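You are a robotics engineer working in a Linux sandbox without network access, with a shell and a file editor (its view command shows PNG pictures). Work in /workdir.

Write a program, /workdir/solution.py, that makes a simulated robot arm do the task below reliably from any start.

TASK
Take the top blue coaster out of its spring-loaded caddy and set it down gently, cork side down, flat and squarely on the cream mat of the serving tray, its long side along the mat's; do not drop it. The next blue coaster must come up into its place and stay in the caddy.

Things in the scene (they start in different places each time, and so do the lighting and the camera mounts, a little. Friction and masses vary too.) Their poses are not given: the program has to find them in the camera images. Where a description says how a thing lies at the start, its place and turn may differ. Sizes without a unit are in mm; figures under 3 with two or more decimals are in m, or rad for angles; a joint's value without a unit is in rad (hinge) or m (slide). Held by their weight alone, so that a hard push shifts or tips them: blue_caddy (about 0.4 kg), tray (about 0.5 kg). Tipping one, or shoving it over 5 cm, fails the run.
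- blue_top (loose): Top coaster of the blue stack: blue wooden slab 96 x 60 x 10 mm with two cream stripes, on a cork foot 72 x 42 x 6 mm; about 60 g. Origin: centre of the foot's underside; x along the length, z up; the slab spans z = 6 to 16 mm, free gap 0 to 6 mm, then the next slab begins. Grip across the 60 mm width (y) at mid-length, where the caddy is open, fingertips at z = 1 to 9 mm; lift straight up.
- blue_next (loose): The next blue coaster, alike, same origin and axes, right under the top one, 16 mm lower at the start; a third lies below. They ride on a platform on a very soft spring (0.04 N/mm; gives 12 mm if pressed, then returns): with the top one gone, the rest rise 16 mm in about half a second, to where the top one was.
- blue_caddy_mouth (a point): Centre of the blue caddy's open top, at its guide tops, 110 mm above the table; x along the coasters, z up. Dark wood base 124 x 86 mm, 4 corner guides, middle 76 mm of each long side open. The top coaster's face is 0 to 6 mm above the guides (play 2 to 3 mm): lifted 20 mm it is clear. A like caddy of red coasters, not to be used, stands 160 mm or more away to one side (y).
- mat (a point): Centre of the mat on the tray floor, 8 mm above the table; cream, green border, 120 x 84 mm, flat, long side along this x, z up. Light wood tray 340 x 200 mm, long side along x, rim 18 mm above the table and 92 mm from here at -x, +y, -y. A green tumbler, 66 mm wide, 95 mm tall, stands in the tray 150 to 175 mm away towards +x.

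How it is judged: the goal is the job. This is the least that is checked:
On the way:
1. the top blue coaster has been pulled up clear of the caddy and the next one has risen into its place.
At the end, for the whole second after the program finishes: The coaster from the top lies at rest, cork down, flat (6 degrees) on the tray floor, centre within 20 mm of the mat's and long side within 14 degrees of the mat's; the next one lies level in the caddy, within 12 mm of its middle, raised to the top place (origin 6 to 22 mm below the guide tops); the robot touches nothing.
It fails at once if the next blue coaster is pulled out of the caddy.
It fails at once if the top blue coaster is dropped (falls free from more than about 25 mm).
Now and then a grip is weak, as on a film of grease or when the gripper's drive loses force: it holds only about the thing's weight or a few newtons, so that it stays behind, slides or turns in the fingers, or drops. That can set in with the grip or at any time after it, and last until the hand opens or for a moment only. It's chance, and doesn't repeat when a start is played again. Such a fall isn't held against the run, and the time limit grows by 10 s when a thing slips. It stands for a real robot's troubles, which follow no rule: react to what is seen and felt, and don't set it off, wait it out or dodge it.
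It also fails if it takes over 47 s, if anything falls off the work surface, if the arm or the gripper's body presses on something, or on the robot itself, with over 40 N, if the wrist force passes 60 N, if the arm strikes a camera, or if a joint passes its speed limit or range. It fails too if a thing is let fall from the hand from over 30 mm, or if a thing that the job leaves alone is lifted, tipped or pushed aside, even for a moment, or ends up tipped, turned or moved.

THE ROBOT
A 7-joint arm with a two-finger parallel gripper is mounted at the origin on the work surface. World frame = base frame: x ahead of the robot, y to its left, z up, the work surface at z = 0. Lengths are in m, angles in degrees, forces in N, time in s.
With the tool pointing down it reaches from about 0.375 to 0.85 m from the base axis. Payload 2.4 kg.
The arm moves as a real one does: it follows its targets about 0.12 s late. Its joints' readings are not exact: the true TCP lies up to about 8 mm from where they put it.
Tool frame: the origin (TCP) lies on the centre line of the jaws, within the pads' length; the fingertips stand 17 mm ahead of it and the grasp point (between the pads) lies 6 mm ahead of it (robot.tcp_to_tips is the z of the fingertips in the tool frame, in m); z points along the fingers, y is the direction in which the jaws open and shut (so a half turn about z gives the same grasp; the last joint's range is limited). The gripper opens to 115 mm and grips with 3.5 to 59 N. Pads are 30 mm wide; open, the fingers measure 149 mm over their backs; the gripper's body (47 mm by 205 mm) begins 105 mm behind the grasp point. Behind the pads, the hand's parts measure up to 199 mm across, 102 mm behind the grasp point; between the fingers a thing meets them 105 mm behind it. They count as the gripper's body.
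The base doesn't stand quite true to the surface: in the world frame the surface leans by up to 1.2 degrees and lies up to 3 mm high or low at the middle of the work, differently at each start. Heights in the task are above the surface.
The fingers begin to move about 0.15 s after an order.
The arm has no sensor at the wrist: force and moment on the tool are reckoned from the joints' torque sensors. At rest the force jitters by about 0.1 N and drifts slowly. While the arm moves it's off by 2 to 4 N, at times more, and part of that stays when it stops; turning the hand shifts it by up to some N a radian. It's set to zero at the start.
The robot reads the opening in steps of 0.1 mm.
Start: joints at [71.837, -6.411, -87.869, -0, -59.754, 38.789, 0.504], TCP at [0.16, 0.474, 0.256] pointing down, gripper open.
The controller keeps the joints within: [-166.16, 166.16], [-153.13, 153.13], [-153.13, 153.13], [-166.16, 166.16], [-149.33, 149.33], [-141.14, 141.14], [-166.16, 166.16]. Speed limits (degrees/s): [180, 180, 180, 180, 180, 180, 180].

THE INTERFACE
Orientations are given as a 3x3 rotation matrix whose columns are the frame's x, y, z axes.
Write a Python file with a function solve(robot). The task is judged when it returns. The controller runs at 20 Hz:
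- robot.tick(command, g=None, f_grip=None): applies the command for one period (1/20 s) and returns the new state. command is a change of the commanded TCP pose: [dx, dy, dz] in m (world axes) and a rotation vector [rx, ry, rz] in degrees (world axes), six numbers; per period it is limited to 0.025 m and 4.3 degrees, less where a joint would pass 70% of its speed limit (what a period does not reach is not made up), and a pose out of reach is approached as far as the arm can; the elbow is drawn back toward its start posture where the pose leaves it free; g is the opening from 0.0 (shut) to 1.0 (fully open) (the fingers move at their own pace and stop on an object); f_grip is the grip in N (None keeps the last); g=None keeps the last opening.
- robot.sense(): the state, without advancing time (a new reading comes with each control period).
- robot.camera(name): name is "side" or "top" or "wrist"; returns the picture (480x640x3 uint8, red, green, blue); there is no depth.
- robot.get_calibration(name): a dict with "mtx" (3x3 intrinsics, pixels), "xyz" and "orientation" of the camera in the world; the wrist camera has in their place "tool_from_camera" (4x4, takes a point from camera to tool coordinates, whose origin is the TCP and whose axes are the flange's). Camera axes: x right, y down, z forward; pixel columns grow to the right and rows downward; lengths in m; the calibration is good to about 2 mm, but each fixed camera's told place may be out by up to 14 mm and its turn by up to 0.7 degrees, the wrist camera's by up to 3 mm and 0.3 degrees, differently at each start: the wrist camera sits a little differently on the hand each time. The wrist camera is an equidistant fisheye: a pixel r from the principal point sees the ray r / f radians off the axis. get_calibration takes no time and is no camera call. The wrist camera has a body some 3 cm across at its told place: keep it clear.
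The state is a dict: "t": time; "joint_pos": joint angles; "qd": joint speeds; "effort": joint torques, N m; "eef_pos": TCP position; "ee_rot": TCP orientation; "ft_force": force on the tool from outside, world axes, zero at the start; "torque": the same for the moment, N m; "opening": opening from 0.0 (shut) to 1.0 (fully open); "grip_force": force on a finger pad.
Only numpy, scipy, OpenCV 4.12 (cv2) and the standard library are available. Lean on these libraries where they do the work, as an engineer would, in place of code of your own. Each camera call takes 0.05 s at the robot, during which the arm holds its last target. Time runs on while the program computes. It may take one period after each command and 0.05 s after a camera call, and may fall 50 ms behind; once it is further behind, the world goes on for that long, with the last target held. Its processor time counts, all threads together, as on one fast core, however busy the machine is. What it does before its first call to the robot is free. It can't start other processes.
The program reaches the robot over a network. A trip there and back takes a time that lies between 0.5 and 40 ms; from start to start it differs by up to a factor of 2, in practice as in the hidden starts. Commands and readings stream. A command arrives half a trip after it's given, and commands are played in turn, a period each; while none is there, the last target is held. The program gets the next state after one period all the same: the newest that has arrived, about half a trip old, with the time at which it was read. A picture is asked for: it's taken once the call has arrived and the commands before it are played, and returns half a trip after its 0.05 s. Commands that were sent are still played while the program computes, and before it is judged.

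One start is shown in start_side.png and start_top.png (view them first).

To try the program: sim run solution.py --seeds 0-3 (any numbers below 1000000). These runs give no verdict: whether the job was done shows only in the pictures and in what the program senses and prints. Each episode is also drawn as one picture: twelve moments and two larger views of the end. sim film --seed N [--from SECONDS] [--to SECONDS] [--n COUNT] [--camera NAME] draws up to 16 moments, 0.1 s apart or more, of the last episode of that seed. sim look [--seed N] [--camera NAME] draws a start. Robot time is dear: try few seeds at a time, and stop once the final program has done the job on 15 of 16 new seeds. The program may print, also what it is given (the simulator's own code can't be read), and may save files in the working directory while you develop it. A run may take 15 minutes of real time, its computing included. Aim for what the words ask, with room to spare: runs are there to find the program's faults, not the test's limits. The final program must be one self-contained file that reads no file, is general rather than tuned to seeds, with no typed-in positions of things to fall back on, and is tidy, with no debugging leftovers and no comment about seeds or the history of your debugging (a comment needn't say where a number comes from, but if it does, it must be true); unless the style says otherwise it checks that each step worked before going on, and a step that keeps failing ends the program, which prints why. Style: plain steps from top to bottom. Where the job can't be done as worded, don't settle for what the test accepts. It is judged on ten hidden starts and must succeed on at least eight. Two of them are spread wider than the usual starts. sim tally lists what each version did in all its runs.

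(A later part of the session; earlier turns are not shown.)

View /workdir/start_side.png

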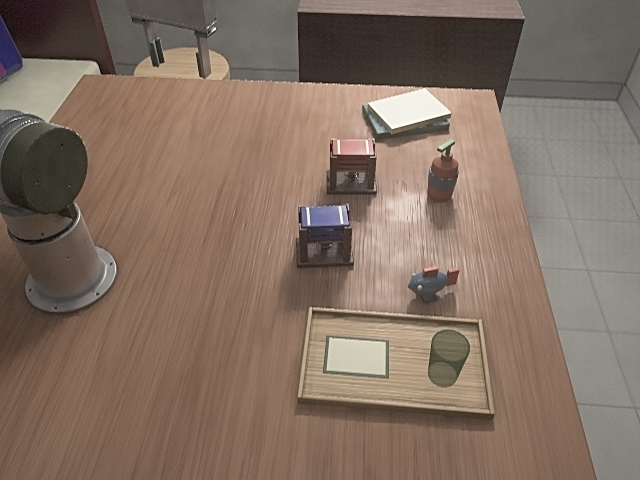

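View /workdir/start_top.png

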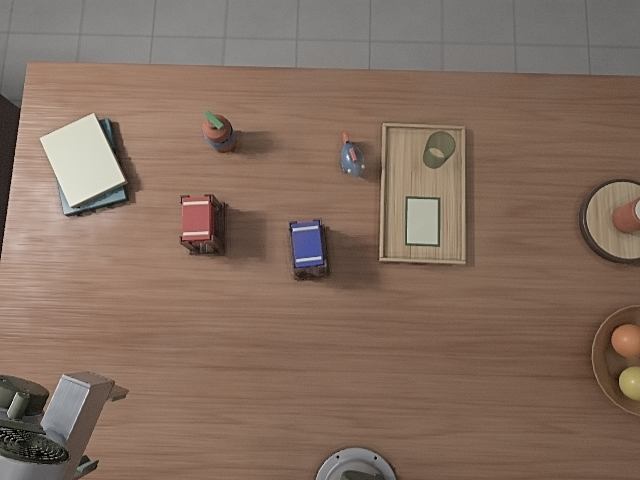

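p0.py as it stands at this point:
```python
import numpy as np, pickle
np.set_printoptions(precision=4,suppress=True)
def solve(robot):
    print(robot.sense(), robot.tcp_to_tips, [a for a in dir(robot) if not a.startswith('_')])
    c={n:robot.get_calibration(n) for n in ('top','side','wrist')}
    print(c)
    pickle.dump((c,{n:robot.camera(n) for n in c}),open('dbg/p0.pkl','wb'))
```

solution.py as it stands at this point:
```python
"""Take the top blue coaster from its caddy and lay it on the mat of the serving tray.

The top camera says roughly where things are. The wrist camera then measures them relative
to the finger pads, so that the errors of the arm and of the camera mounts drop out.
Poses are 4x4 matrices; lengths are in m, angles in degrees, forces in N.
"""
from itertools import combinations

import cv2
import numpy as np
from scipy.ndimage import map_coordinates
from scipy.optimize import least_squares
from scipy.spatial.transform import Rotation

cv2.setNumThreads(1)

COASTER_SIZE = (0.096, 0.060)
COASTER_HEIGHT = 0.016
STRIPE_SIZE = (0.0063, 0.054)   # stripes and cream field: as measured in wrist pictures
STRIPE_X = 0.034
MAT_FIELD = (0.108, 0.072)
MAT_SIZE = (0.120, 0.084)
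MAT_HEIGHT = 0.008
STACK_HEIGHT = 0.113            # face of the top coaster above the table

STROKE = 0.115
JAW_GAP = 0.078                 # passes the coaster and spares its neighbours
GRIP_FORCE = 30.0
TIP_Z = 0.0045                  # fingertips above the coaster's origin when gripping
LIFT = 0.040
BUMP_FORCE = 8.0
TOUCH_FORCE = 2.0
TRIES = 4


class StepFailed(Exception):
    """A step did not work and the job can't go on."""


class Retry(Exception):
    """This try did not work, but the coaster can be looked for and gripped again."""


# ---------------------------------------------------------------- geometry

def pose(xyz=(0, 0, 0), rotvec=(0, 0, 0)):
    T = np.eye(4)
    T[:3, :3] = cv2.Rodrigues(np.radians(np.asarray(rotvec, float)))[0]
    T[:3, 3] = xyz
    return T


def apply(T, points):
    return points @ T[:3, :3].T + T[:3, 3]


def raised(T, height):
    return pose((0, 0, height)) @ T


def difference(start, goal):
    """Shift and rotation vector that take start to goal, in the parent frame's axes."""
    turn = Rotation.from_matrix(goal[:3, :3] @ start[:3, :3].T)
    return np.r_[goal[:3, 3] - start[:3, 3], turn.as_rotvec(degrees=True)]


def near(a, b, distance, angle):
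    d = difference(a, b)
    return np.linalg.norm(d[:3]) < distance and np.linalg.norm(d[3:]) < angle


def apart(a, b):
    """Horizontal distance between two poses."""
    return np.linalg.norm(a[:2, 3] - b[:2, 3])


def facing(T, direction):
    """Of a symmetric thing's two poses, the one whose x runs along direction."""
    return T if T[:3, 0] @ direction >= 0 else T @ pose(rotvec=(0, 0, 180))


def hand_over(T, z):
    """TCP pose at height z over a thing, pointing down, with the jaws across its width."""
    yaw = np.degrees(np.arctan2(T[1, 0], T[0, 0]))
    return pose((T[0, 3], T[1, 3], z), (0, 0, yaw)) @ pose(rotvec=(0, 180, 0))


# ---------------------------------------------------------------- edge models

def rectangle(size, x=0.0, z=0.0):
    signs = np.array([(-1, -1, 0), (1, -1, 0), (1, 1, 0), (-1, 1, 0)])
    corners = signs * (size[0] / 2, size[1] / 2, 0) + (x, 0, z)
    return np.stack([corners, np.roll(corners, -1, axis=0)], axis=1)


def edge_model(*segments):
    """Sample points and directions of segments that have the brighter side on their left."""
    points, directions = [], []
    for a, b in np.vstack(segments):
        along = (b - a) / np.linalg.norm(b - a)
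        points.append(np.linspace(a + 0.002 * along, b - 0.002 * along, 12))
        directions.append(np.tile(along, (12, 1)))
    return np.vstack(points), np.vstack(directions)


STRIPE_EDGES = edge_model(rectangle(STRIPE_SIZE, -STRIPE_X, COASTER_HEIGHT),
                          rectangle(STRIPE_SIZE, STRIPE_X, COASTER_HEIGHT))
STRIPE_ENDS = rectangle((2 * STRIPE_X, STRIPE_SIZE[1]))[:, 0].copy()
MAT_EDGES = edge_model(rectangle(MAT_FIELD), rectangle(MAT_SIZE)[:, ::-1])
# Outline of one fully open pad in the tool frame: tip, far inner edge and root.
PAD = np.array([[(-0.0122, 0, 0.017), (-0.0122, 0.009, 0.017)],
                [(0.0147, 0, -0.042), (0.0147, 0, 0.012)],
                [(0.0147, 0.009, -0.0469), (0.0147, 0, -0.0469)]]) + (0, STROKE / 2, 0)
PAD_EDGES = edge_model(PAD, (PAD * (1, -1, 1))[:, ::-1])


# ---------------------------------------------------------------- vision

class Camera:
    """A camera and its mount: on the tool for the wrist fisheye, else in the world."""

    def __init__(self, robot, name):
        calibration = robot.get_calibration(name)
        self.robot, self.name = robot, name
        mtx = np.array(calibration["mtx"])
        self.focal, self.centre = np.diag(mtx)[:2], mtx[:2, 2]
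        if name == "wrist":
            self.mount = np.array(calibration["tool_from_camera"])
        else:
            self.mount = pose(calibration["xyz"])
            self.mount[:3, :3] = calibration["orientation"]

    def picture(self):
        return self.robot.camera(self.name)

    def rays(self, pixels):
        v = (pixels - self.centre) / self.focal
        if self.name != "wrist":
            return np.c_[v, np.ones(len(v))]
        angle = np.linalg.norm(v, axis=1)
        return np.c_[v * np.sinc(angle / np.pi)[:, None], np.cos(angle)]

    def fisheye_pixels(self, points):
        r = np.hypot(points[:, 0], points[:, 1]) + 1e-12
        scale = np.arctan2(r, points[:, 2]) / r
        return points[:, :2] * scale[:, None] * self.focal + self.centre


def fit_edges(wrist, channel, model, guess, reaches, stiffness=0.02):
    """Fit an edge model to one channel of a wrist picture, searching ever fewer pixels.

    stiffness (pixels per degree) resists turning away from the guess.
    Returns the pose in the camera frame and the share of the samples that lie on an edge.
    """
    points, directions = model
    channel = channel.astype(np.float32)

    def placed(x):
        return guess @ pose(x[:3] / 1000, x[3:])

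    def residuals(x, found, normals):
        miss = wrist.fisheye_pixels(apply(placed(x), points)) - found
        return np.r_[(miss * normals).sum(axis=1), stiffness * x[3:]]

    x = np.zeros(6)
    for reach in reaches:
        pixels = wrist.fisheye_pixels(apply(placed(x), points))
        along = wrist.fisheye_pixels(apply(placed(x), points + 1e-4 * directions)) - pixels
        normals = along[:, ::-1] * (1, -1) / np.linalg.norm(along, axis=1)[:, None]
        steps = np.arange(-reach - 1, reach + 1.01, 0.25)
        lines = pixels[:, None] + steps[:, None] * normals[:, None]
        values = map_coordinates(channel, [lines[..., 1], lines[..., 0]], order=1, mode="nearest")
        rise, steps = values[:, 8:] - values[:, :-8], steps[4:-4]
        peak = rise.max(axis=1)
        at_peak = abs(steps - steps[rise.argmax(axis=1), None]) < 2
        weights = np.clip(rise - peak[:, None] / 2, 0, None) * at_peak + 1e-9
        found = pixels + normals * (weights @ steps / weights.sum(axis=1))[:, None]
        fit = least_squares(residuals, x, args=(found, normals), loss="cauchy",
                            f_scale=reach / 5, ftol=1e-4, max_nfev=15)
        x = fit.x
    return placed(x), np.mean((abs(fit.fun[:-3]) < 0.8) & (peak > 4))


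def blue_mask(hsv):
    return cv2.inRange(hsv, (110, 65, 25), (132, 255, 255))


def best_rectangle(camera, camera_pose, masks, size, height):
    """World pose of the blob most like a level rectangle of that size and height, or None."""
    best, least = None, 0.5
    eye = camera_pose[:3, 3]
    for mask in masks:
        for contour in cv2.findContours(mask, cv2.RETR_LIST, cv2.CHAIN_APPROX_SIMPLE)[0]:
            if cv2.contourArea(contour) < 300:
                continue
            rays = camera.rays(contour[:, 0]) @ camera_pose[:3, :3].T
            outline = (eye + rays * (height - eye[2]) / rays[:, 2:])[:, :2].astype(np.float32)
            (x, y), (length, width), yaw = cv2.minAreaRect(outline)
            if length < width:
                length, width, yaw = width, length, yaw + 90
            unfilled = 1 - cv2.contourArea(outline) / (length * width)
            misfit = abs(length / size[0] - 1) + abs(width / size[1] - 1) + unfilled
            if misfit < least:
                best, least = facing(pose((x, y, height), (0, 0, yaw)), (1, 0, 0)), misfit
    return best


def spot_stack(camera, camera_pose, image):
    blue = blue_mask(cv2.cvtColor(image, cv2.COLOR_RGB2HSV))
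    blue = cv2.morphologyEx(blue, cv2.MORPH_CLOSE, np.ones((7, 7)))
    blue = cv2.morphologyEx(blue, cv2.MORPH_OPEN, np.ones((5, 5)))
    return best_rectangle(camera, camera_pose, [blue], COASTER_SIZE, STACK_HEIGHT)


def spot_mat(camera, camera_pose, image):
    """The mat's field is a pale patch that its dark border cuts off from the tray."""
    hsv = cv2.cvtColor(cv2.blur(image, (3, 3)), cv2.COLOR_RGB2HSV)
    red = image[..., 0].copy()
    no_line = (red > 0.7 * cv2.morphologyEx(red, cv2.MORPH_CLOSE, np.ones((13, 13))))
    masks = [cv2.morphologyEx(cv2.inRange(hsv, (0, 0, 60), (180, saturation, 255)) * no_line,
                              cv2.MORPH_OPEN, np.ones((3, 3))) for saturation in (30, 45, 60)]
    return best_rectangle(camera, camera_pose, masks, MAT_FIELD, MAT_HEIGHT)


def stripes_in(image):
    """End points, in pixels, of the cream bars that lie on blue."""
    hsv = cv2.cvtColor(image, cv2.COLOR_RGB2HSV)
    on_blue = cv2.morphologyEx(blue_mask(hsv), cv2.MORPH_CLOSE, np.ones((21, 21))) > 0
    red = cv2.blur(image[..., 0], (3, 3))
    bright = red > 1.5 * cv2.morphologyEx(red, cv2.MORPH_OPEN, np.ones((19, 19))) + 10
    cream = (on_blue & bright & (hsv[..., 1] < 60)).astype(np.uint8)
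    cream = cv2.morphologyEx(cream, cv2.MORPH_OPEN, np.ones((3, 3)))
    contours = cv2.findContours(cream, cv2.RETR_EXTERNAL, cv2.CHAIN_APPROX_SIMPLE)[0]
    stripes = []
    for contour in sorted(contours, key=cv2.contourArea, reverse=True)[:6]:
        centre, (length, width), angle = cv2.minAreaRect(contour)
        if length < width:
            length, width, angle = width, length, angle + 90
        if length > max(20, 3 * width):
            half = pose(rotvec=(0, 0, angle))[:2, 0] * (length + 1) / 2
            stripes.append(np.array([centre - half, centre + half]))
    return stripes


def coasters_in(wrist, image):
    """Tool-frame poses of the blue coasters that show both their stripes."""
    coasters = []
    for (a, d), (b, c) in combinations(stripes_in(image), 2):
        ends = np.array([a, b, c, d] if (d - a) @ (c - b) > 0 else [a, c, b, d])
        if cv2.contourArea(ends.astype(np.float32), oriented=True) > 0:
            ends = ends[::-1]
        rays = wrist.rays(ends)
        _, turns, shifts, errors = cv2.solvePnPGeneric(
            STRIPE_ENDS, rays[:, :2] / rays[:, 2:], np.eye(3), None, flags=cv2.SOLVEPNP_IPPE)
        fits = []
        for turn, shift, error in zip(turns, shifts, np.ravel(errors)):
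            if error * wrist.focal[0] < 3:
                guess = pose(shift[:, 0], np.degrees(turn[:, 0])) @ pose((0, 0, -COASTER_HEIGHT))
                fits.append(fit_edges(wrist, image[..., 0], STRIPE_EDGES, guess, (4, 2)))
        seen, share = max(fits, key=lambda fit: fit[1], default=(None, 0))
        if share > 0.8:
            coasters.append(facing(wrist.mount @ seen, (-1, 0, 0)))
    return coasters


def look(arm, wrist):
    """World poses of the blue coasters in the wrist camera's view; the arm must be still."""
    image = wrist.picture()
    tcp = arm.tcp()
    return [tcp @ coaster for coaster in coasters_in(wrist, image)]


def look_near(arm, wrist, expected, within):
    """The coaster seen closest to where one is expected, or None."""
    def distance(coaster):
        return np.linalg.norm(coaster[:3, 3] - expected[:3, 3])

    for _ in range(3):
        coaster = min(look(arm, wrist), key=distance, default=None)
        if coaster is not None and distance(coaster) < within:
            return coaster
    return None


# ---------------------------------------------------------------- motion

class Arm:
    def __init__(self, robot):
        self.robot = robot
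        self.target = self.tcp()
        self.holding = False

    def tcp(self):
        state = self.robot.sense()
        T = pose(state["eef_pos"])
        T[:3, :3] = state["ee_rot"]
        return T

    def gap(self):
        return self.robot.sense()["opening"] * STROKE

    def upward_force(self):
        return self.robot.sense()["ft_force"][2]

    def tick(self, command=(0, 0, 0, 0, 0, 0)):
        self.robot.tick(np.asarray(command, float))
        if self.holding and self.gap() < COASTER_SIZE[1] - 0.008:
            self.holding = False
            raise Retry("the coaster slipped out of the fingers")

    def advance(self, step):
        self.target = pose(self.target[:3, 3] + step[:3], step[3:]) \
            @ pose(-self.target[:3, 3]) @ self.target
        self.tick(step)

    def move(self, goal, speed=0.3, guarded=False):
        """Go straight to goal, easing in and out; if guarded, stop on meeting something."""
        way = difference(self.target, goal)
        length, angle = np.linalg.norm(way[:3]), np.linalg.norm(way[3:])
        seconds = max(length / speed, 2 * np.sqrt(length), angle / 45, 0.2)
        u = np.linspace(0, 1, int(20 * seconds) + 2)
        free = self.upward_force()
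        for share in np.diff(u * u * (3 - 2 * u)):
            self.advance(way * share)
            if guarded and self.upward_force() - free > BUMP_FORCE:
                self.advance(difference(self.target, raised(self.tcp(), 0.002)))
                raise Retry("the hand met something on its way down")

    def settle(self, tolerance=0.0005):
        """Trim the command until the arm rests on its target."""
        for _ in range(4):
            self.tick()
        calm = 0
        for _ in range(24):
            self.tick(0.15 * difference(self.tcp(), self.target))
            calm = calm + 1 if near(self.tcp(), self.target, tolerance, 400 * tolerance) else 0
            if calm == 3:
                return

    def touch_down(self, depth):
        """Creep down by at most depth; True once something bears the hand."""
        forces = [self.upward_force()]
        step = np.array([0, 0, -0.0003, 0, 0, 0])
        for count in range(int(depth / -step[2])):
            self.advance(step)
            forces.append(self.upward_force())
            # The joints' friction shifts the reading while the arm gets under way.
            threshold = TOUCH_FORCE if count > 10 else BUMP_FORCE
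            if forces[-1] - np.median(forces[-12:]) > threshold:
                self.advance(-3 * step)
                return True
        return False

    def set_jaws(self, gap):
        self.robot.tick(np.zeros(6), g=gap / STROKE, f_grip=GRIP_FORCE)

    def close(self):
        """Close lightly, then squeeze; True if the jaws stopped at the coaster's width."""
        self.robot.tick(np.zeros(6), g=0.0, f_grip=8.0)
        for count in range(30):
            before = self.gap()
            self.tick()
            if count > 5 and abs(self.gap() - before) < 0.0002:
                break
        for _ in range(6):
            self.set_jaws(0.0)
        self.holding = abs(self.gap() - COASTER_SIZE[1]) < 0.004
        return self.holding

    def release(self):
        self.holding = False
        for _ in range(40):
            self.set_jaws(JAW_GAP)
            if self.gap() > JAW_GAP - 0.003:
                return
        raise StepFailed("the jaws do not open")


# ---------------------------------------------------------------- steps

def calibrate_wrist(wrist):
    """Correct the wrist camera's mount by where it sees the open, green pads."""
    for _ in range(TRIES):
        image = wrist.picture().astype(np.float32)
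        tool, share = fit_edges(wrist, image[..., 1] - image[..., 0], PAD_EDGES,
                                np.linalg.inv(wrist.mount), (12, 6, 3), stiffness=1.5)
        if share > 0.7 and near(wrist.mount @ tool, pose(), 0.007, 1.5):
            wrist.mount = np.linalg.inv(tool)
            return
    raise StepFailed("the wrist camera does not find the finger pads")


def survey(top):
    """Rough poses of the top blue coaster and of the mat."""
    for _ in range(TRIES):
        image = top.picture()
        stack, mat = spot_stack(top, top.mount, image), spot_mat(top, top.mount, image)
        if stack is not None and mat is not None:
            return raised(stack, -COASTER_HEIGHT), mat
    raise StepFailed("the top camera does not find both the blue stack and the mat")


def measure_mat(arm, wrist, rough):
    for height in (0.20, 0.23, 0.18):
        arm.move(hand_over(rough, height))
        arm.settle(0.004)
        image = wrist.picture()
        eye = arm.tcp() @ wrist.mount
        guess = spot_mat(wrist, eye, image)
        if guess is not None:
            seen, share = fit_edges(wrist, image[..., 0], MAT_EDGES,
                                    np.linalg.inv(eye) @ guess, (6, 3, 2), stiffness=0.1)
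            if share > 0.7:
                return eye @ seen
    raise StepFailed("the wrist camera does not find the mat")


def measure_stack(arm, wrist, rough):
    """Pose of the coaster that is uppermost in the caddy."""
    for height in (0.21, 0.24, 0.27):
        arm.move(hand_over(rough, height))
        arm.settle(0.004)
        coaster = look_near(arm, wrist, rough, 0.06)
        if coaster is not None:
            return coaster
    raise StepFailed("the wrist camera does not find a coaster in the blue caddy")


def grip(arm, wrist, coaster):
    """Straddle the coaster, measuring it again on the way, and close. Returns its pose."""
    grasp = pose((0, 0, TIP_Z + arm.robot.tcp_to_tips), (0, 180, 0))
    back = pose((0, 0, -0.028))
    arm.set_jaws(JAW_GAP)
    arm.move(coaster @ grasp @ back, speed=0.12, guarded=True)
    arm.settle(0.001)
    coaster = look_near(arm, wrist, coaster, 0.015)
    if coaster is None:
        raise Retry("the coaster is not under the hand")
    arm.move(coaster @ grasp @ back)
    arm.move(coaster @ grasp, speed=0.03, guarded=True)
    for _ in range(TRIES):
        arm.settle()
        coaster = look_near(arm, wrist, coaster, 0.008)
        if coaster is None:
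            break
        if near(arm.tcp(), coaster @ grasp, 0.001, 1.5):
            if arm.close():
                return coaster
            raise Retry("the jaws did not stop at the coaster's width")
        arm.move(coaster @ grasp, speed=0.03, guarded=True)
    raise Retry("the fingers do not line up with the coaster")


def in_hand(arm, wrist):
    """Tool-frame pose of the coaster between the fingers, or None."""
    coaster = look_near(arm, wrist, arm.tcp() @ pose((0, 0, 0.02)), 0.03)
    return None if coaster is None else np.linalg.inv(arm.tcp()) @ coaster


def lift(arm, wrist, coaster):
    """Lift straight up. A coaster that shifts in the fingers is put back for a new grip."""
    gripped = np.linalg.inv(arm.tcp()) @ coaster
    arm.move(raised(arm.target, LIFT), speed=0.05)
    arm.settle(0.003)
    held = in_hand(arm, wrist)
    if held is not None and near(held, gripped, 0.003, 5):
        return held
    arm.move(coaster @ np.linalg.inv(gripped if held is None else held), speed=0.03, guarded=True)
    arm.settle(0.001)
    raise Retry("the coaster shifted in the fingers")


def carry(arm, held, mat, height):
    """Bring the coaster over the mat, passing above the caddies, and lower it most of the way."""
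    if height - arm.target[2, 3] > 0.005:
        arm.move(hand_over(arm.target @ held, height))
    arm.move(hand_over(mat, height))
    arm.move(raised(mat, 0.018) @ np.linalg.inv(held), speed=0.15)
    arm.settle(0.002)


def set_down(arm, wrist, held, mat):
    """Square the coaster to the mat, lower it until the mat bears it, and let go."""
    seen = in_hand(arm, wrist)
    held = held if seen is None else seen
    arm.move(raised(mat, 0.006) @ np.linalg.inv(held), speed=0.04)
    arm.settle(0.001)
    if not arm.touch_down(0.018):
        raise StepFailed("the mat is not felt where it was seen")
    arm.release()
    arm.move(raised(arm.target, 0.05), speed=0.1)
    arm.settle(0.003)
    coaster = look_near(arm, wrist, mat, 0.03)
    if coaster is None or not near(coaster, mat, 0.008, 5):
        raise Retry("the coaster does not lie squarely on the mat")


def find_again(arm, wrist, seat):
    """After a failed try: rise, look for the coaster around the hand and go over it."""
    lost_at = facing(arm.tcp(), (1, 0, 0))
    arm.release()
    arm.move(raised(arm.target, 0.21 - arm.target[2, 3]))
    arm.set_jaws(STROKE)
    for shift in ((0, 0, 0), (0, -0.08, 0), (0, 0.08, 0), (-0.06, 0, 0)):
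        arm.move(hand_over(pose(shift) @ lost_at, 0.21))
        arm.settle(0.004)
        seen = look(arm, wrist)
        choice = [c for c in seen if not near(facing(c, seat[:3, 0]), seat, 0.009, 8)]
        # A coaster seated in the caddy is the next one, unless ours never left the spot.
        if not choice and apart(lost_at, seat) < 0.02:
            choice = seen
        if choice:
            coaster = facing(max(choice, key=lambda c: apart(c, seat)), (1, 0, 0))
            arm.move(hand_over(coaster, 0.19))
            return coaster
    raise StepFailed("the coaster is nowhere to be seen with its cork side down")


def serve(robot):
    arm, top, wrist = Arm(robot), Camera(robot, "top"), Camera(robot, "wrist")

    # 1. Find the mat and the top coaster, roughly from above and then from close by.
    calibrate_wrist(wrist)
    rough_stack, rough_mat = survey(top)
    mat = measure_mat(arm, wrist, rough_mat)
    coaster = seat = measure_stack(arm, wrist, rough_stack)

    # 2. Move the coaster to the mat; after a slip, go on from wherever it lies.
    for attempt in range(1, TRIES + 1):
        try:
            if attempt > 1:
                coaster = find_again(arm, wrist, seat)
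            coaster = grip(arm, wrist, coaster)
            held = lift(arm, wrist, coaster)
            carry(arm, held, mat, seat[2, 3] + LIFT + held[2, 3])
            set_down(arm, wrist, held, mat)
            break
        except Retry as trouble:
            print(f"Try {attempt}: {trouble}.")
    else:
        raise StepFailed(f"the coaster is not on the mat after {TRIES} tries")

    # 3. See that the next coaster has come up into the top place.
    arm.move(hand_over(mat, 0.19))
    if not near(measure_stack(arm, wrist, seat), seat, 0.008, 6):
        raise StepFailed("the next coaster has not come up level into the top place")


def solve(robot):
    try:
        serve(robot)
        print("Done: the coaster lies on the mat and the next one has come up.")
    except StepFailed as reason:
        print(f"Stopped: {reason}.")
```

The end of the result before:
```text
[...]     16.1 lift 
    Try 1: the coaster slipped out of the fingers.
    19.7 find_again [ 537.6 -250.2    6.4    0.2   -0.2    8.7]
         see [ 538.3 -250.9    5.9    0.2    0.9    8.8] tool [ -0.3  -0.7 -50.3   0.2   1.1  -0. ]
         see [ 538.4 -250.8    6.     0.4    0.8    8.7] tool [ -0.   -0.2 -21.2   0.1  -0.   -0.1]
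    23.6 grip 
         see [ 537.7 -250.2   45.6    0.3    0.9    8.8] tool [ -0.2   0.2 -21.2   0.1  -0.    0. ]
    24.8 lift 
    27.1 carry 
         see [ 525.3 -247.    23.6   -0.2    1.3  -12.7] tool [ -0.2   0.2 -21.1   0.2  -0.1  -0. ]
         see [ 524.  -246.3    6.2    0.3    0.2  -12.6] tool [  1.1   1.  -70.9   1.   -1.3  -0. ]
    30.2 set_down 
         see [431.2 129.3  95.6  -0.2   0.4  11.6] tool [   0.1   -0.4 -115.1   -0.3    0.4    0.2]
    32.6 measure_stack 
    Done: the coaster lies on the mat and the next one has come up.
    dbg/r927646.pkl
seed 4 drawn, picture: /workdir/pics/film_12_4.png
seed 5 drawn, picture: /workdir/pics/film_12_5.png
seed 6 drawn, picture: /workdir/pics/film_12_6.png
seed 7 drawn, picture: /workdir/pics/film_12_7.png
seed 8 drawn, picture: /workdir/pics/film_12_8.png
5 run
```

```bash
cd /workdir; python3 - <<'E'
import pickle,cv2,numpy as np
np.set_printoptions(precision=1,suppress=True,linewidth=200)
L=lambda f:pickle.load(open(f'dbg/r{f}.pkl','rb'))
I=[]
for f in (399860,648473):
    log,p=L(f);I+=[[x for x in p if x[0]=='find_again'][0][3],p[-1][3]]
log,p=L(943816);I+=[x[3] for x in p if x[0]=='find_again'][:2]
cv2.imwrite('m.png',np.vstack([np.hstack(I[i:i+2]) for i in (0,2,4)])[...,::-1])
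log,p=L(399860)
for l in [l for l in log if l[0]=='grip'][50:125]: print(round(l[2]['t'],2),l[1][:3]*1e3,l[2]['eef_pos']*1e3,end=' | ')
log,p=L(352617);print()
for l in [l for l in log if 23.2<l[2]['t']<25]: print(l[0],round(l[2]['t'],2),l[2]['eef_pos']*1e3,round(l[2]['opening']*115,1),round(l[2]['grip_force'],1))
E
```

View /workdir/m.png

```text
13.36 [-0.  -0.  -1.3] [644.8  22.4 125.4] | 13.41 [-0. -0. -1.] [644.9  22.4 123.7] | 13.46 [-0.  -0.  -0.6] [644.9  22.4 122.3] | 13.51 [-0.  -0.  -0.2] [644.9  22.4 121.2] | 13.56 [0. 0. 0.] [644.9  22.4 120.5] | 13.61 [0. 0. 0.] [644.9  22.4 120.2] | 13.66 [0. 0. 0.] [645.   22.4 120.2] | 13.71 [0. 0. 0.] [645.2  22.3 120.3] | 13.76 [ 0.1  0.1 -0.2] [645.3  22.3 120.3] | 13.81 [ 0.1  0.1 -0.2] [645.2  22.3 120.2] | 13.86 [ 0.1  0.1 -0.2] [645.2  22.3 120.2] | 13.91 [ 0.1  0.1 -0.1] [645.3  22.3 120. ] | 13.96 [ 0.1  0.1 -0.1] [645.1  22.5 119.6] | 14.01 [ 0.1  0.1 -0.1] [645.   22.7 119.2] | 14.06 [ 0.1  0.1 -0. ] [645.1  22.8 119. ] | 14.11 [0.1 0.1 0. ] [645.2  22.9 118.9] | 14.16 [0.1 0.  0. ] [645.2  23.  118.8] | 14.21 [0.1 0.  0.1] [645.1  23.  118.7] | 14.26 [0.1 0.  0.1] [645.3  23.1 118.7] | 14.31 [0.1 0.  0.1] [645.3  23.1 118.7] | 14.36 [0.1 0.  0.1] [645.3  23.1 118.7] | 14.41 [0.1 0.  0.1] [645.3  23.1 118.7] | 14.46 [0.1 0.  0.1] [645.3  23.1 118.7] | 14.51 [0.1 0.  0.1] [645.3  23.1 118.7] | 14.56 [0.1 0.  0.1] [645.3  23.1 118.7] | 14.61 [0.1 0.  0.1] [645.3  23.1 118.7] | 14.66 [0.1 0.  0.1] [645.3  23.1 118.7] | 14.71 [0.1 0.  0.1] [645.3  23.1 118.7] | 14.76 [0.1 0.  0.1] [645.6  23.1 119. ] | 14.81 [0. 0. 0.] [646.   23.1 119.4] | 14.86 [-0.  0. -0.] [646.4  23.1 119.8] | 14.91 [-0.1  0.  -0.1] [646.6  23.1 120. ] | 15.02 [ 0.   0.  -0.1] [646.6  23.1 120.1] | 15.07 [ 0.1  0.  -0.1] [646.7  23.2 120.1] | 15.12 [ 0.1  0.  -0.2] [647.   23.5 120.1] | 15.17 [ 0.1  0.  -0.1] [647.3  23.9 119.9] | 15.22 [ 0.   0.  -0.1] [647.7  24.2 119.7] | 15.27 [0. 0. 0.] [648.   24.5 119.5] | 15.32 [0. 0. 0.] [648.1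  24.6 119.3] | 15.37 [0. 0. 0.] [647.7  24.7 119.3] | 15.42 [0. 0. 0.] [647.5  24.7 119.4] | 15.47 [-0.2 -0.2 -0.1] [647.5  24.7 119.5] | 15.52 [-0.2 -0.2 -0.1] [647.4  24.7 119.5] | 15.57 [-0.2 -0.2 -0.1] [647.2  24.7 119.4] | 15.62 [-0.2 -0.2 -0.1] [647.1  24.7 119.4] | 15.67 [-0.2 -0.2 -0.1] [647.1  24.7 119.5] | 15.72 [-0.2 -0.2 -0.1] [647.   24.7 119.5] | 15.77 [-0.2 -0.2 -0.1] [647.   24.7 119.5] | 15.82 [-0.2 -0.2 -0.1] [646.9  24.5 119.4] | 15.87 [-0.1 -0.2 -0.1] [647.   24.  119.5] | 15.92 [-0.1 -0.1 -0.1] [647.   23.6 119.5] | 15.97 [-0.2 -0.  -0.1] [646.8  23.2 119.5] | 16.02 [-0.1  0.  -0.1] [646.5  23.  119.4] | 16.07 [-0.1  0.1 -0.1] [646.3  22.8 119.3] | 16.12 [-0.1  0.1 -0.1] [646.3  22.7 119.3] | 16.17 [-0.   0.1 -0.1] [646.2  22.7 119.4] | 16.22 [-0.   0.1 -0.1] [646.1  22.8 119.3] | 16.27 [-0.   0.1 -0.1] [645.8  22.7 119. ] | 16.32 [ 0.   0.1 -0.1] [645.3  22.7 118.5] | 16.37 [0.1 0.1 0. ] [644.8  22.7 118. ] | 16.42 [0.2 0.1 0.1] [644.5  22.6 117.7] | 16.47 [0.2 0.1 0.1] [644.5  22.3 117.7] | 16.52 [0.2 0.1 0.1] [644.5  22.  117.7] | 16.57 [0.2 0.2 0.1] [644.5  21.9 117.7] | 16.62 [0.2 0.2 0.1] [644.5  21.9 117.7] | 16.72 [-0.  0. -0.] [644.5  21.8 117.7] | 16.77 [-0.  0. -0.] [644.5  21.8 117.7] | 16.82 [-0.  0. -0.] [644.5  21.8 117.7] | 16.87 [-0.  0. -0.] [644.5  21.8 117.7] | 16.92 [-0.  0. -0.] [644.8  21.8 117.6] | 16.97 [0. 0. 0.] [644.8  21.8 117.3] | 17.02 [0. 0. 0.] [644.7  21.8 117. ] | 17.07 [0. 0. 0.] [644.7  21.8 116.9] | 17.12 [0. 0. 0.] [644.8  21.8 116.9] | 17.17 [0.2 0.2 0.2] [644.9  21.8 117. ] | 
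grip 23.22 [469.7 172.7  20. ] 59.7 8.0
grip 23.27 [469.7 172.7  20. ] 59.7 8.0
grip 23.32 [469.7 172.7  20. ] 59.3 30.0
grip 23.37 [469.7 172.7  20. ] 59.2 30.0
grip 23.42 [469.7 172.7  20. ] 59.3 22.5
grip 23.47 [469.6 172.7  20. ] 59.7 5.1
grip 23.52 [469.6 172.7  20. ] 59.7 3.9
grip 23.57 [469.6 172.7  20. ] 59.7 3.7
lift 23.62 [469.6 172.7  20. ] 59.7 3.7
lift 23.67 [469.7 172.7  20. ] 59.7 3.7
lift 23.72 [469.7 172.7  20. ] 59.7 3.7
lift 23.77 [469.6 172.7  20. ] 59.7 3.7
lift 23.82 [469.6 172.7  20.1] 59.7 3.7
lift 23.87 [468.5 172.3  21.2] 59.7 3.7
lift 23.92 [466.9 171.8  23.9] 59.7 3.7
lift 23.97 [466.9 171.7  27.9] 59.5 3.7
lift 24.02 [468.3 172.2  32.7] 49.7 0.0
find_again 24.07 [469.5 172.7  37.7] 37.3 0.0
find_again 24.12 [470.6 173.1  41.7] 24.9 0.0
find_again 24.17 [471.5 173.5  43.8] 12.5 0.0
find_again 24.22 [471.  173.3  44. ] 15.3 0.0
find_again 24.27 [469.8 172.8  43.5] 20.2 0.0
find_again 24.32 [469.3 172.7  43.5] 26.0 0.0
find_again 24.37 [469.8 172.8  43.8] 31.9 0.0
find_again 24.42 [469.9 172.9  43.9] 38.1 0.0
find_again 24.47 [469.4 172.7  43.6] 44.3 0.0
find_again 24.52 [469.5 172.7  43.5] 50.5 0.0
find_again 24.57 [469.8 172.8  43.8] 56.7 0.0
find_again 24.62 [469.8 172.8  43.8] 62.8 0.0
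find_again 24.67 [469.4 172.7  43.6] 68.9 0.0
find_again 24.72 [469.5 172.7  43.6] 74.5 0.0
find_again 24.77 [469.8 172.8  43.8] 76.8 0.0
find_again 24.82 [469.7 172.8  43.8] 77.6 0.0
find_again 24.87 [469.3 172.7  43.8] 77.9 0.0
find_again 24.92 [468.4 172.3  44.9] 77.9 0.0
find_again 24.97 [467.2 171.9  48.5] 78.0 0.0
```

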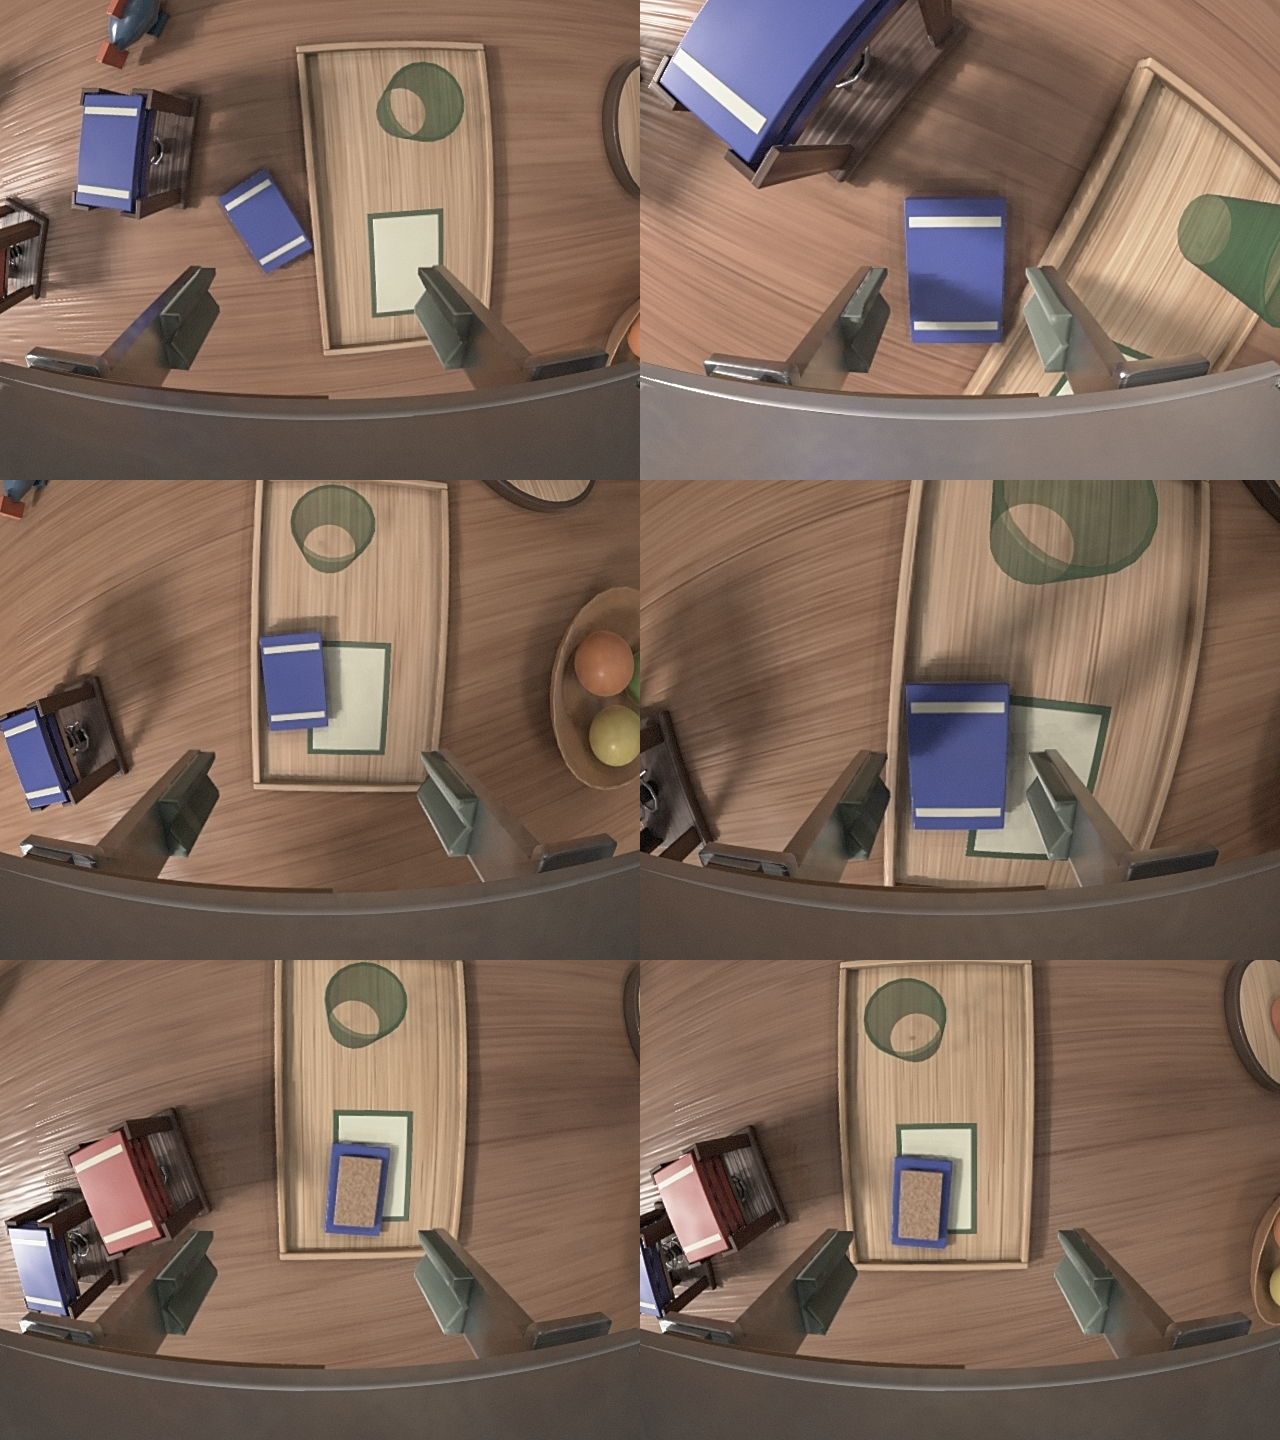

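```bash
cd /workdir; python3 - <<'E'
s=open('solution.py').read()
def rep(a,b):
    global s
    assert s.count(a)==1,a
    s=s.replace(a,b)
def cut(a,b,new):
    global s
    i=s.index(a);j=s.index(b,i);s=s[:i]+new+s[j:]
cut("STACK_HEIGHT =","BUMP_FORCE",'''STACK_HEIGHT = 0.113            # face of the top coaster above the table

STROKE = 0.115
JAW_ROOM = 0.018                # the jaws open this much wider than the coaster, no more
GRIP_FORCE = 30.0
TIP_Z_IN_CADDY = 0.0045         # fingertips above the coaster's origin when gripping
TIP_Z_ELSEWHERE = 0.0065
LIFT = 0.040
VIEW_HEIGHT = 0.21
VIEW_SHIFTS = ((0, 0, 0), (0, -0.08, 0.02), (0, 0.08, 0.02), (-0.05, 0, 0.02))
''')
cut("def hand_over","# ------",'''def hand_over(T):
    """TCP pose for looking at a thing: above it, pointing down, jaws across its width."""
    yaw = np.degrees(np.arctan2(T[1, 0], T[0, 0]))
    return pose((T[0, 3], T[1, 3], VIEW_HEIGHT), (0, 0, yaw)) @ pose(rotvec=(0, 180, 0))


def handy(thing, grasp):
    """Of a symmetric thing's two poses, the one whose grasp keeps the last joint mid-range."""
    return thing if (thing @ grasp)[0, 0] < 0 else thing @ pose(rotvec=(0, 0, 180))


''')
cut("def blue_mask","def best_rectangle",'''def blue_mask(image, margin=15):
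    red, green, blue = cv2.split(image)
    return ((cv2.subtract(blue, cv2.max(red, green)) > margin)
            & (cv2.subtract(blue, green) > 1.5 * cv2.subtract(green, red))).astype(np.uint8)


def red_mask(image, margin):
    red, green, blue = cv2.split(image)
    return ((cv2.subtract(red, green) > margin)
            & (cv2.subtract(red, green) > 5.0 * cv2.absdiff(green, blue))).astype(np.uint8)


''')
cut("def spot_stack","def spot_mat",'''def spot_stack(camera, image, colour_mask):
    """Rough pose of the top face of the stack of that colour, or None."""
    masks = []
    for margin in (12, 25, 40):
        mask = cv2.morphologyEx(colour_mask(image, margin), cv2.MORPH_CLOSE, np.ones((7, 7)))
        masks.append(cv2.morphologyEx(mask, cv2.MORPH_OPEN, np.ones((5, 5))))
    return best_rectangle(camera, camera.mount, masks, COASTER_SIZE, STACK_HEIGHT)


''')
cut('''    hsv = cv2.cvtColor(image, cv2.COLOR_RGB2HSV)
    on_blue''',"    cream = cv2.morph",'''    on_blue = cv2.morphologyEx(blue_mask(image), cv2.MORPH_CLOSE, np.ones((21, 21)))
    bright = cv2.morphologyEx(cv2.blur(image[..., 0], (3, 3)), cv2.MORPH_TOPHAT, np.ones((19, 19)))
    pale = cv2.cvtColor(image, cv2.COLOR_RGB2HSV)[..., 1] < 60
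    cream = on_blue * (pale & (bright > 20) & (cv2.subtract(image[..., 2], image[..., 0]) < 15))
''')
cut("def coasters_in","# ------",'''def coasters_in(wrist, image):
    """Tool-frame poses of the blue coasters that show both their stripes."""
    coasters = []
    for (a, d), (b, c) in combinations(stripes_in(image), 2):
        ends = np.array([a, b, c, d] if (d - a) @ (c - b) > 0 else [a, c, b, d])
        if cv2.contourArea(ends.astype(np.float32), oriented=True) > 0:
            ends = ends[::-1]
        rays = wrist.rays(ends)
        _, turns, shifts, errors = cv2.solvePnPGeneric(
            STRIPE_ENDS, rays[:, :2] / rays[:, 2:], np.eye(3), None, flags=cv2.SOLVEPNP_IPPE)
        fits = []
        for turn, shift, error in zip(turns, shifts, np.ravel(errors)):
            if error * wrist.focal[0] < 3:
                guess = pose(shift[:, 0], np.degrees(turn[:, 0])) @ pose((0, 0, -COASTER_HEIGHT))
                fits.append(fit_edges(wrist, image[..., 0], STRIPE_EDGES, guess, (4, 2)))
        seen, share = max(fits, key=lambda fit: fit[1], default=(None, 0))
        if share > 0.8:
            coasters.append(wrist.mount @ seen)
    return coasters


def coaster_near(wrist, expected, within):
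    """Tool-frame pose of the coaster seen about where one is expected, or None."""
    for _ in range(2):
        image = wrist.picture()
        for coaster in coasters_in(wrist, image):
            coaster = facing(coaster, expected[:3, 0])
            if near(coaster, expected, within, 35):
                return coaster
        # Glare can wash out the colours and yet leave the stripes' edges.
        seen, share = fit_edges(wrist, image[..., 0], STRIPE_EDGES,
                                np.linalg.inv(wrist.mount) @ expected, (8, 4, 2), stiffness=0.1)
        if share > 0.8 and near(wrist.mount @ seen, expected, within, 35):
            return wrist.mount @ seen
    return None


def look_near(arm, wrist, expected, within):
    """The same in the world frame; the arm must be still."""
    coaster = coaster_near(wrist, np.linalg.inv(arm.tcp()) @ expected, within)
    return None if coaster is None else arm.tcp() @ coaster


# ---------------------------------------------------------------- grasps

@dataclass(frozen=True)
class Grasp:
    """The fingertips' midpoint and the jaws' turn in the coaster's frame; the width gripped."""
    tips: tuple
    turn: float
    width: float

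    def tcp(self, tcp_to_tips):
        return pose(self.tips, (0, 0, self.turn)) @ pose((0, 0, tcp_to_tips), (0, 180, 0))

    def finger_points(self):
        """Points spread over the ends of the open fingers."""
        inner = (self.width + JAW_ROOM) / 2
        points = [(x, side * (inner + y), 0) for side in (-1, 1)
                  for x in np.linspace(-0.015, 0.015, 5) for y in np.linspace(-0.008, 0.017, 5)]
        return apply(self.tcp(0), np.array(points))


CADDY_GRASP = Grasp((0, 0, TIP_Z_IN_CADDY), 0, COASTER_SIZE[1])
OTHER_GRASPS = [grasp for offset in (0, 0.012, -0.012, 0.022, -0.022)
                for grasp in (Grasp((offset, 0, TIP_Z_ELSEWHERE), 0, COASTER_SIZE[1]),
                              Grasp((0, 0.6 * offset, TIP_Z_ELSEWHERE), 90, COASTER_SIZE[0]))]


def obstacles_around(mat, seat, red_stack):
    """The tray's rim and the caddies, as boxes: pose of the top face, half length and width."""
    boxes = [(mat @ pose((0.07, y, 0.01)), (0.17, 0.004)) for y in (-0.096, 0.096)]
    boxes += [(mat @ pose((x, 0, 0.01)), (0.004, 0.1)) for x in (-0.096, 0.236)]
    boxes += [(seat, (0.062, 0.043))]
    boxes += [(seat @ pose((x, y, 0.015)), (0.009, 0.012))
              for x in (-0.047, 0.047) for y in (-0.026, 0.026)]
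    if red_stack is not None:
        boxes += [(red_stack, (0.068, 0.049))]
    return boxes


def clearance(coaster, grasp, obstacles):
    """Sideways room between the open fingers and the obstacles, counted up to 6 mm."""
    room = 0.006
    fingers = apply(coaster, grasp.finger_points())
    for top, half in obstacles:
        points = apply(np.linalg.inv(top), fingers)
        low = points[points[:, 2] < 0.002]
        room = (abs(low[:, :2]) - half).max(axis=1).min(initial=room)
    return room


def seated(coaster, seat):
    return near(facing(coaster, seat[:3, 0]), seat, 0.009, 6)


''')
rep("from itertools","from dataclasses import dataclass\nfrom itertools")
rep('''# ---------------------------------------------------------------- geometry''','''class Blocked(Retry):
    """The hand met something on its way down."""


# ---------------------------------------------------------------- geometry''')
rep('raise Retry("the hand met','raise Blocked("the hand met')
rep('''        self.holding = False

    def tcp''','''        self.width = COASTER_SIZE[1]    # of the coaster across the jaws
        self.holding = False

    def tcp''')
rep("self.gap() < COASTER_SIZE[1] - 0.008","self.gap() < self.width - 0.008")
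cut("    def settle","    def touch_down",'''    def settle(self, tolerance):
        """Trim the command until the arm rests on its target; gently, as the joints stick."""
        for _ in range(5):
            self.tick()
        calm = 0
        for _ in range(30):
            if near(self.tcp(), self.target, tolerance, 400 * tolerance):
                calm += 1
                self.tick()
            else:
                calm = 0
                self.tick(0.1 * difference(self.tcp(), self.target))
            if calm == 3:
                return

''')
cut("    def close","# ------",'''    def grip_is_firm(self):
        return (abs(self.gap() - self.width) < 0.004
                and self.robot.sense()["grip_force"] > GRIP_FORCE / 2)

    def close(self):
        """Close lightly until the fingers stop, then squeeze."""
        self.robot.tick(np.zeros(6), g=0.0, f_grip=8.0)
        for count in range(30):
            before = self.gap()
            self.tick()
            if count > 5 and abs(self.gap() - before) < 0.0002:
                break
        for _ in range(5):
            self.set_jaws(0.0)

    def release(self):
        self.holding = False
        for _ in range(40):
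            self.set_jaws(self.width + JAW_ROOM)
            if self.gap() > self.width + JAW_ROOM - 0.004:
                return
        raise StepFailed("the jaws do not open")


''')
cut("def survey","def solve",'''def survey(top):
    """Rough poses of the top blue coaster, of the mat and, if it is seen, of the red stack."""
    for _ in range(TRIES):
        image = top.picture()
        stack, mat = spot_stack(top, image, blue_mask), spot_mat(top, top.mount, image)
        if stack is not None and mat is not None:
            return raised(stack, -COASTER_HEIGHT), mat, spot_stack(top, image, red_mask)
    raise StepFailed("the top camera does not find both the blue stack and the mat")


def look_from(arm, thing, shift):
    arm.set_jaws(STROKE)
    arm.move(pose(shift) @ hand_over(thing))
    arm.settle(0.003)


def rise(arm):
    arm.move(raised(arm.target, VIEW_HEIGHT - arm.target[2, 3]))


def measure_mat(arm, wrist, rough):
    for shift in VIEW_SHIFTS:
        look_from(arm, rough, shift)
        image = wrist.picture()
        eye = arm.tcp() @ wrist.mount
        guess = spot_mat(wrist, eye, image)
        if guess is not None:
            seen, share = fit_edges(wrist, image[..., 0], MAT_EDGES,
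                                    np.linalg.inv(eye) @ guess, (6, 3, 2), stiffness=0.1)
            if share > 0.7 and near(eye @ seen, guess, 0.025, 6):
                return eye @ seen
    raise StepFailed("the wrist camera does not find the mat")


def measure_stack(arm, wrist, rough):
    """Pose of the coaster that is uppermost in the caddy."""
    for shift in VIEW_SHIFTS:
        look_from(arm, rough, shift)
        coaster = look_near(arm, wrist, rough, 0.06)
        if coaster is not None and coaster[2, 2] > np.cos(np.radians(5)):
            return coaster
    raise StepFailed("the wrist camera does not find a level coaster in the blue caddy")


def grip(arm, wrist, coaster, grasp):
    """Straddle the coaster, measuring it again on the way, and close. Returns its pose."""
    on = grasp.tcp(arm.robot.tcp_to_tips)
    above = raised(on, 0.028)
    coaster = handy(coaster, on)
    if not near(arm.target, raised(coaster @ on, VIEW_HEIGHT - coaster[2, 3]), 0.05, 10):
        arm.move(raised(coaster @ on, 0.17 - coaster[2, 3]))
    arm.width = grasp.width
    arm.release()
    arm.move(coaster @ above, speed=0.1, guarded=True)
    arm.settle(0.001)
    coaster = look_near(arm, wrist, coaster, 0.015)
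    if coaster is None:
        raise Retry("the coaster is not under the hand")
    arm.move(coaster @ above)
    for _ in range(3):
        arm.move(coaster @ on, speed=0.025, guarded=True)
        arm.settle(0.0012)
        coaster = look_near(arm, wrist, coaster, 0.008)
        if coaster is None:
            raise Retry("the coaster is not between the fingers")
        if near(arm.tcp(), coaster @ on, 0.002, 2):
            break
    else:
        raise Retry("the fingers do not line up with the coaster")
    arm.close()
    if not arm.grip_is_firm():
        raise Retry("the jaws have no firm grip on the coaster")
    arm.holding = True
    return coaster


def lift(arm, wrist, coaster):
    """Lift straight up; returns the coaster's tool-frame pose. If ill held, it is put back."""
    gripped = np.linalg.inv(arm.tcp()) @ coaster
    arm.move(raised(arm.target, LIFT), speed=0.04)
    arm.settle(0.003)
    held = coaster_near(wrist, gripped, 0.03)
    if held is not None and near(held, gripped, 0.004, 8) and arm.grip_is_firm():
        return held
    arm.move(coaster @ np.linalg.inv(gripped if held is None else held), speed=0.025, guarded=True)
    arm.settle(0.002)
    raise Retry("the grip gave way while lifting, so the coaster was put back")


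def carry(arm, held, mat, seat):
    """Bring the coaster over the mat, above the caddies unless it is in the tray already."""
    coaster = arm.target @ held
    height = coaster[2, 3] if apart(coaster, mat) < 0.08 else seat[2, 3] + LIFT
    if height - coaster[2, 3] > 0.005:
        arm.move(raised(arm.target, height - coaster[2, 3]), speed=0.12)
    arm.move(raised(mat, height - mat[2, 3]) @ np.linalg.inv(held), speed=0.25)


def set_down(arm, wrist, held, mat):
    """Lower the coaster, allowing for any shift in the fingers, until the mat bears it."""
    for height, speed in ((0.018, 0.13), (0.006, 0.03)):
        seen = coaster_near(wrist, held, 0.03)
        held = held if seen is None else seen
        arm.move(raised(mat, height) @ np.linalg.inv(held), speed)
        arm.settle(0.002)
    if not arm.touch_down(0.020):
        raise StepFailed("the mat is not felt where it was seen")
    arm.release()
    arm.move(raised(arm.target, 0.05), speed=0.08)
    arm.settle(0.003)
    coaster = look_near(arm, wrist, mat, 0.03)
    if coaster is None or not near(coaster, mat, 0.008, 5):
        raise Retry("the coaster does not lie squarely on the mat")


def find_again(arm, wrist, seat):
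    """After a failed try: open, rise and look for the coaster around the hand."""
    lost_at = facing(arm.tcp(), (1, 0, 0))
    arm.release()
    rise(arm)
    for shift in VIEW_SHIFTS:
        look_from(arm, lost_at, shift)
        seen = [arm.tcp() @ coaster for coaster in coasters_in(wrist, wrist.picture())]
        strays = [coaster for coaster in seen if not seated(coaster, seat)]
        if strays:
            return max(strays, key=lambda coaster: apart(coaster, seat))
        # A coaster seated in the caddy is the next one, unless ours never left the spot.
        if seen and apart(lost_at, seat) < 0.025:
            return seen[0]
    raise StepFailed("the coaster is nowhere to be seen with its cork side down")


def serve(robot):
    arm, top, wrist = Arm(robot), Camera(robot, "top"), Camera(robot, "wrist")

    # 1. Find the mat and the top coaster, roughly from above and then from close by.
    calibrate_wrist(wrist)
    rough_seat, rough_mat, red_stack = survey(top)
    mat = measure_mat(arm, wrist, rough_mat)
    seat = measure_stack(arm, wrist, rough_seat)
    if red_stack is not None:
        red_stack = pose(difference(rough_seat, seat)[:3]) @ red_stack
    obstacles = obstacles_around(mat, seat, red_stack)

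    # 2. Move the coaster to the mat; after a slip, go on from wherever it lies.
    grasps = list(OTHER_GRASPS)
    for attempt in range(1, TRIES + 1):
        coaster = seat if attempt == 1 else find_again(arm, wrist, seat)
        if seated(coaster, seat):
            grasp = CADDY_GRASP
        else:
            grasp = max(grasps, key=lambda option: clearance(coaster, option, obstacles))
        try:
            coaster = grip(arm, wrist, coaster, grasp)
            held = lift(arm, wrist, coaster)
            place = handy(mat, np.linalg.inv(held))
            carry(arm, held, place, seat)
            set_down(arm, wrist, held, place)
            break
        except Retry as trouble:
            print(f"Try {attempt}: {trouble}.")
            if isinstance(trouble, Blocked) and grasp in grasps:
                grasps.remove(grasp)
    else:
        arm.release()
        rise(arm)
        raise StepFailed(f"the coaster is not on the mat after {TRIES} tries")

    # 3. See that the next coaster has come up into the top place.
    rise(arm)
    if not seated(measure_stack(arm, wrist, seat), seat):
        raise StepFailed("the next coaster has not come up into the top place")


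''')
open('solution.py','w').write(s)
E
for s in $(seq 100 179); do f=$(sim look --seed $s --camera top | awk '{print $2}'); mv $f dbg/t$s.png; done
cat > t6.py <<'E'
from solution import *
import pickle,glob,time
np.set_printoptions(precision=0,suppress=True,linewidth=200)
class R:
    def __init__(s,cal): s.cal=cal
    def get_calibration(s,n): return s.cal[n]
    def camera(s,n): return s.im
def v(T): return None if T is None else (difference(pose(),T)*[1e3,1e3,1e3,1,1,1])
r=R(pickle.load(open('dbg/p0.pkl','rb'))[0]);top=Camera(r,'top');I=[];A=[]
for f in sorted(glob.glob('dbg/t1*.png')):
    im=cv2.imread(f);r.im=im[...,::-1].copy()
    try: S=survey(top)
    except StepFailed: print(f,'FAIL');S=[None]*3
    c=[]
    for T in S:
        if T is None: print(f,'none');c.append(np.zeros((70,70,3),np.uint8));continue
        p=(np.linalg.inv(top.mount)@T)[:3,3];c.append(cv2.getRectSubPix(im,(70,70),tuple(p[:2]/p[2]*top.focal+top.centre)))
    I.append(np.hstack(c))
    if S[0] is not None:A.append(np.r_[v(S[0])[[0,1,5]],v(S[1])[[0,1,5]]])
A=np.array(A);print(A.min(0),A.max(0),A.argmin(0)+100,A.argmax(0)+100)
cv2.imwrite('m.png',np.vstack([np.hstack(I[i:i+8]) for i in range(0,80,8)]))
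for f in glob.glob('dbg/r*.pkl'):
    log,p=pickle.load(open(f,'rb'));w=Camera(r,'wrist');r.im=p[0][3];calibrate_wrist(w)
    print(f,' '.join(x[0][:4]+str(len(coasters_in(w,x[3]))) for x in p[3:] if x[1]=='wrist'))
E
python3 t6.py
```

View /workdir/m.png

```text
[ 386.  -57.  -19.  379. -402.  -20.] [701. 410.  20. 687. -84.  22.] [134 125 112 144 172 164] [106 110 135 107 169 148]
dbg/r927646.pkl meas1 grip1 grip1 lift1 find1 grip1 grip1 lift1 set_1 set_1 meas2
dbg/r943816.pkl meas1 grip1 grip1 lift1 find0 find0 find1 find0
dbg/r306165.pkl 0
dbg/r741358.pkl meas1 grip1 grip1 lift1 set_1 set_1 meas2
dbg/r352617.pkl meas1 grip1 grip1 lift1 find2 grip1 grip1 find1 grip1 grip1 lift1 set_1 set_1 meas1
dbg/r381906.pkl meas1 grip1 grip1 lift1 set_1 set_1 meas1
dbg/r648473.pkl meas1 grip1 grip1 lift1 find2 grip1 find2 grip1 find2 grip1
dbg/r627841.pkl meas1 grip1 grip1 lift1 set_1 set_1 meas2
dbg/r399860.pkl meas1 grip1 grip1 grip1 grip1 grip1 lift1 find2 grip1 find2 grip1 find2 grip1
```

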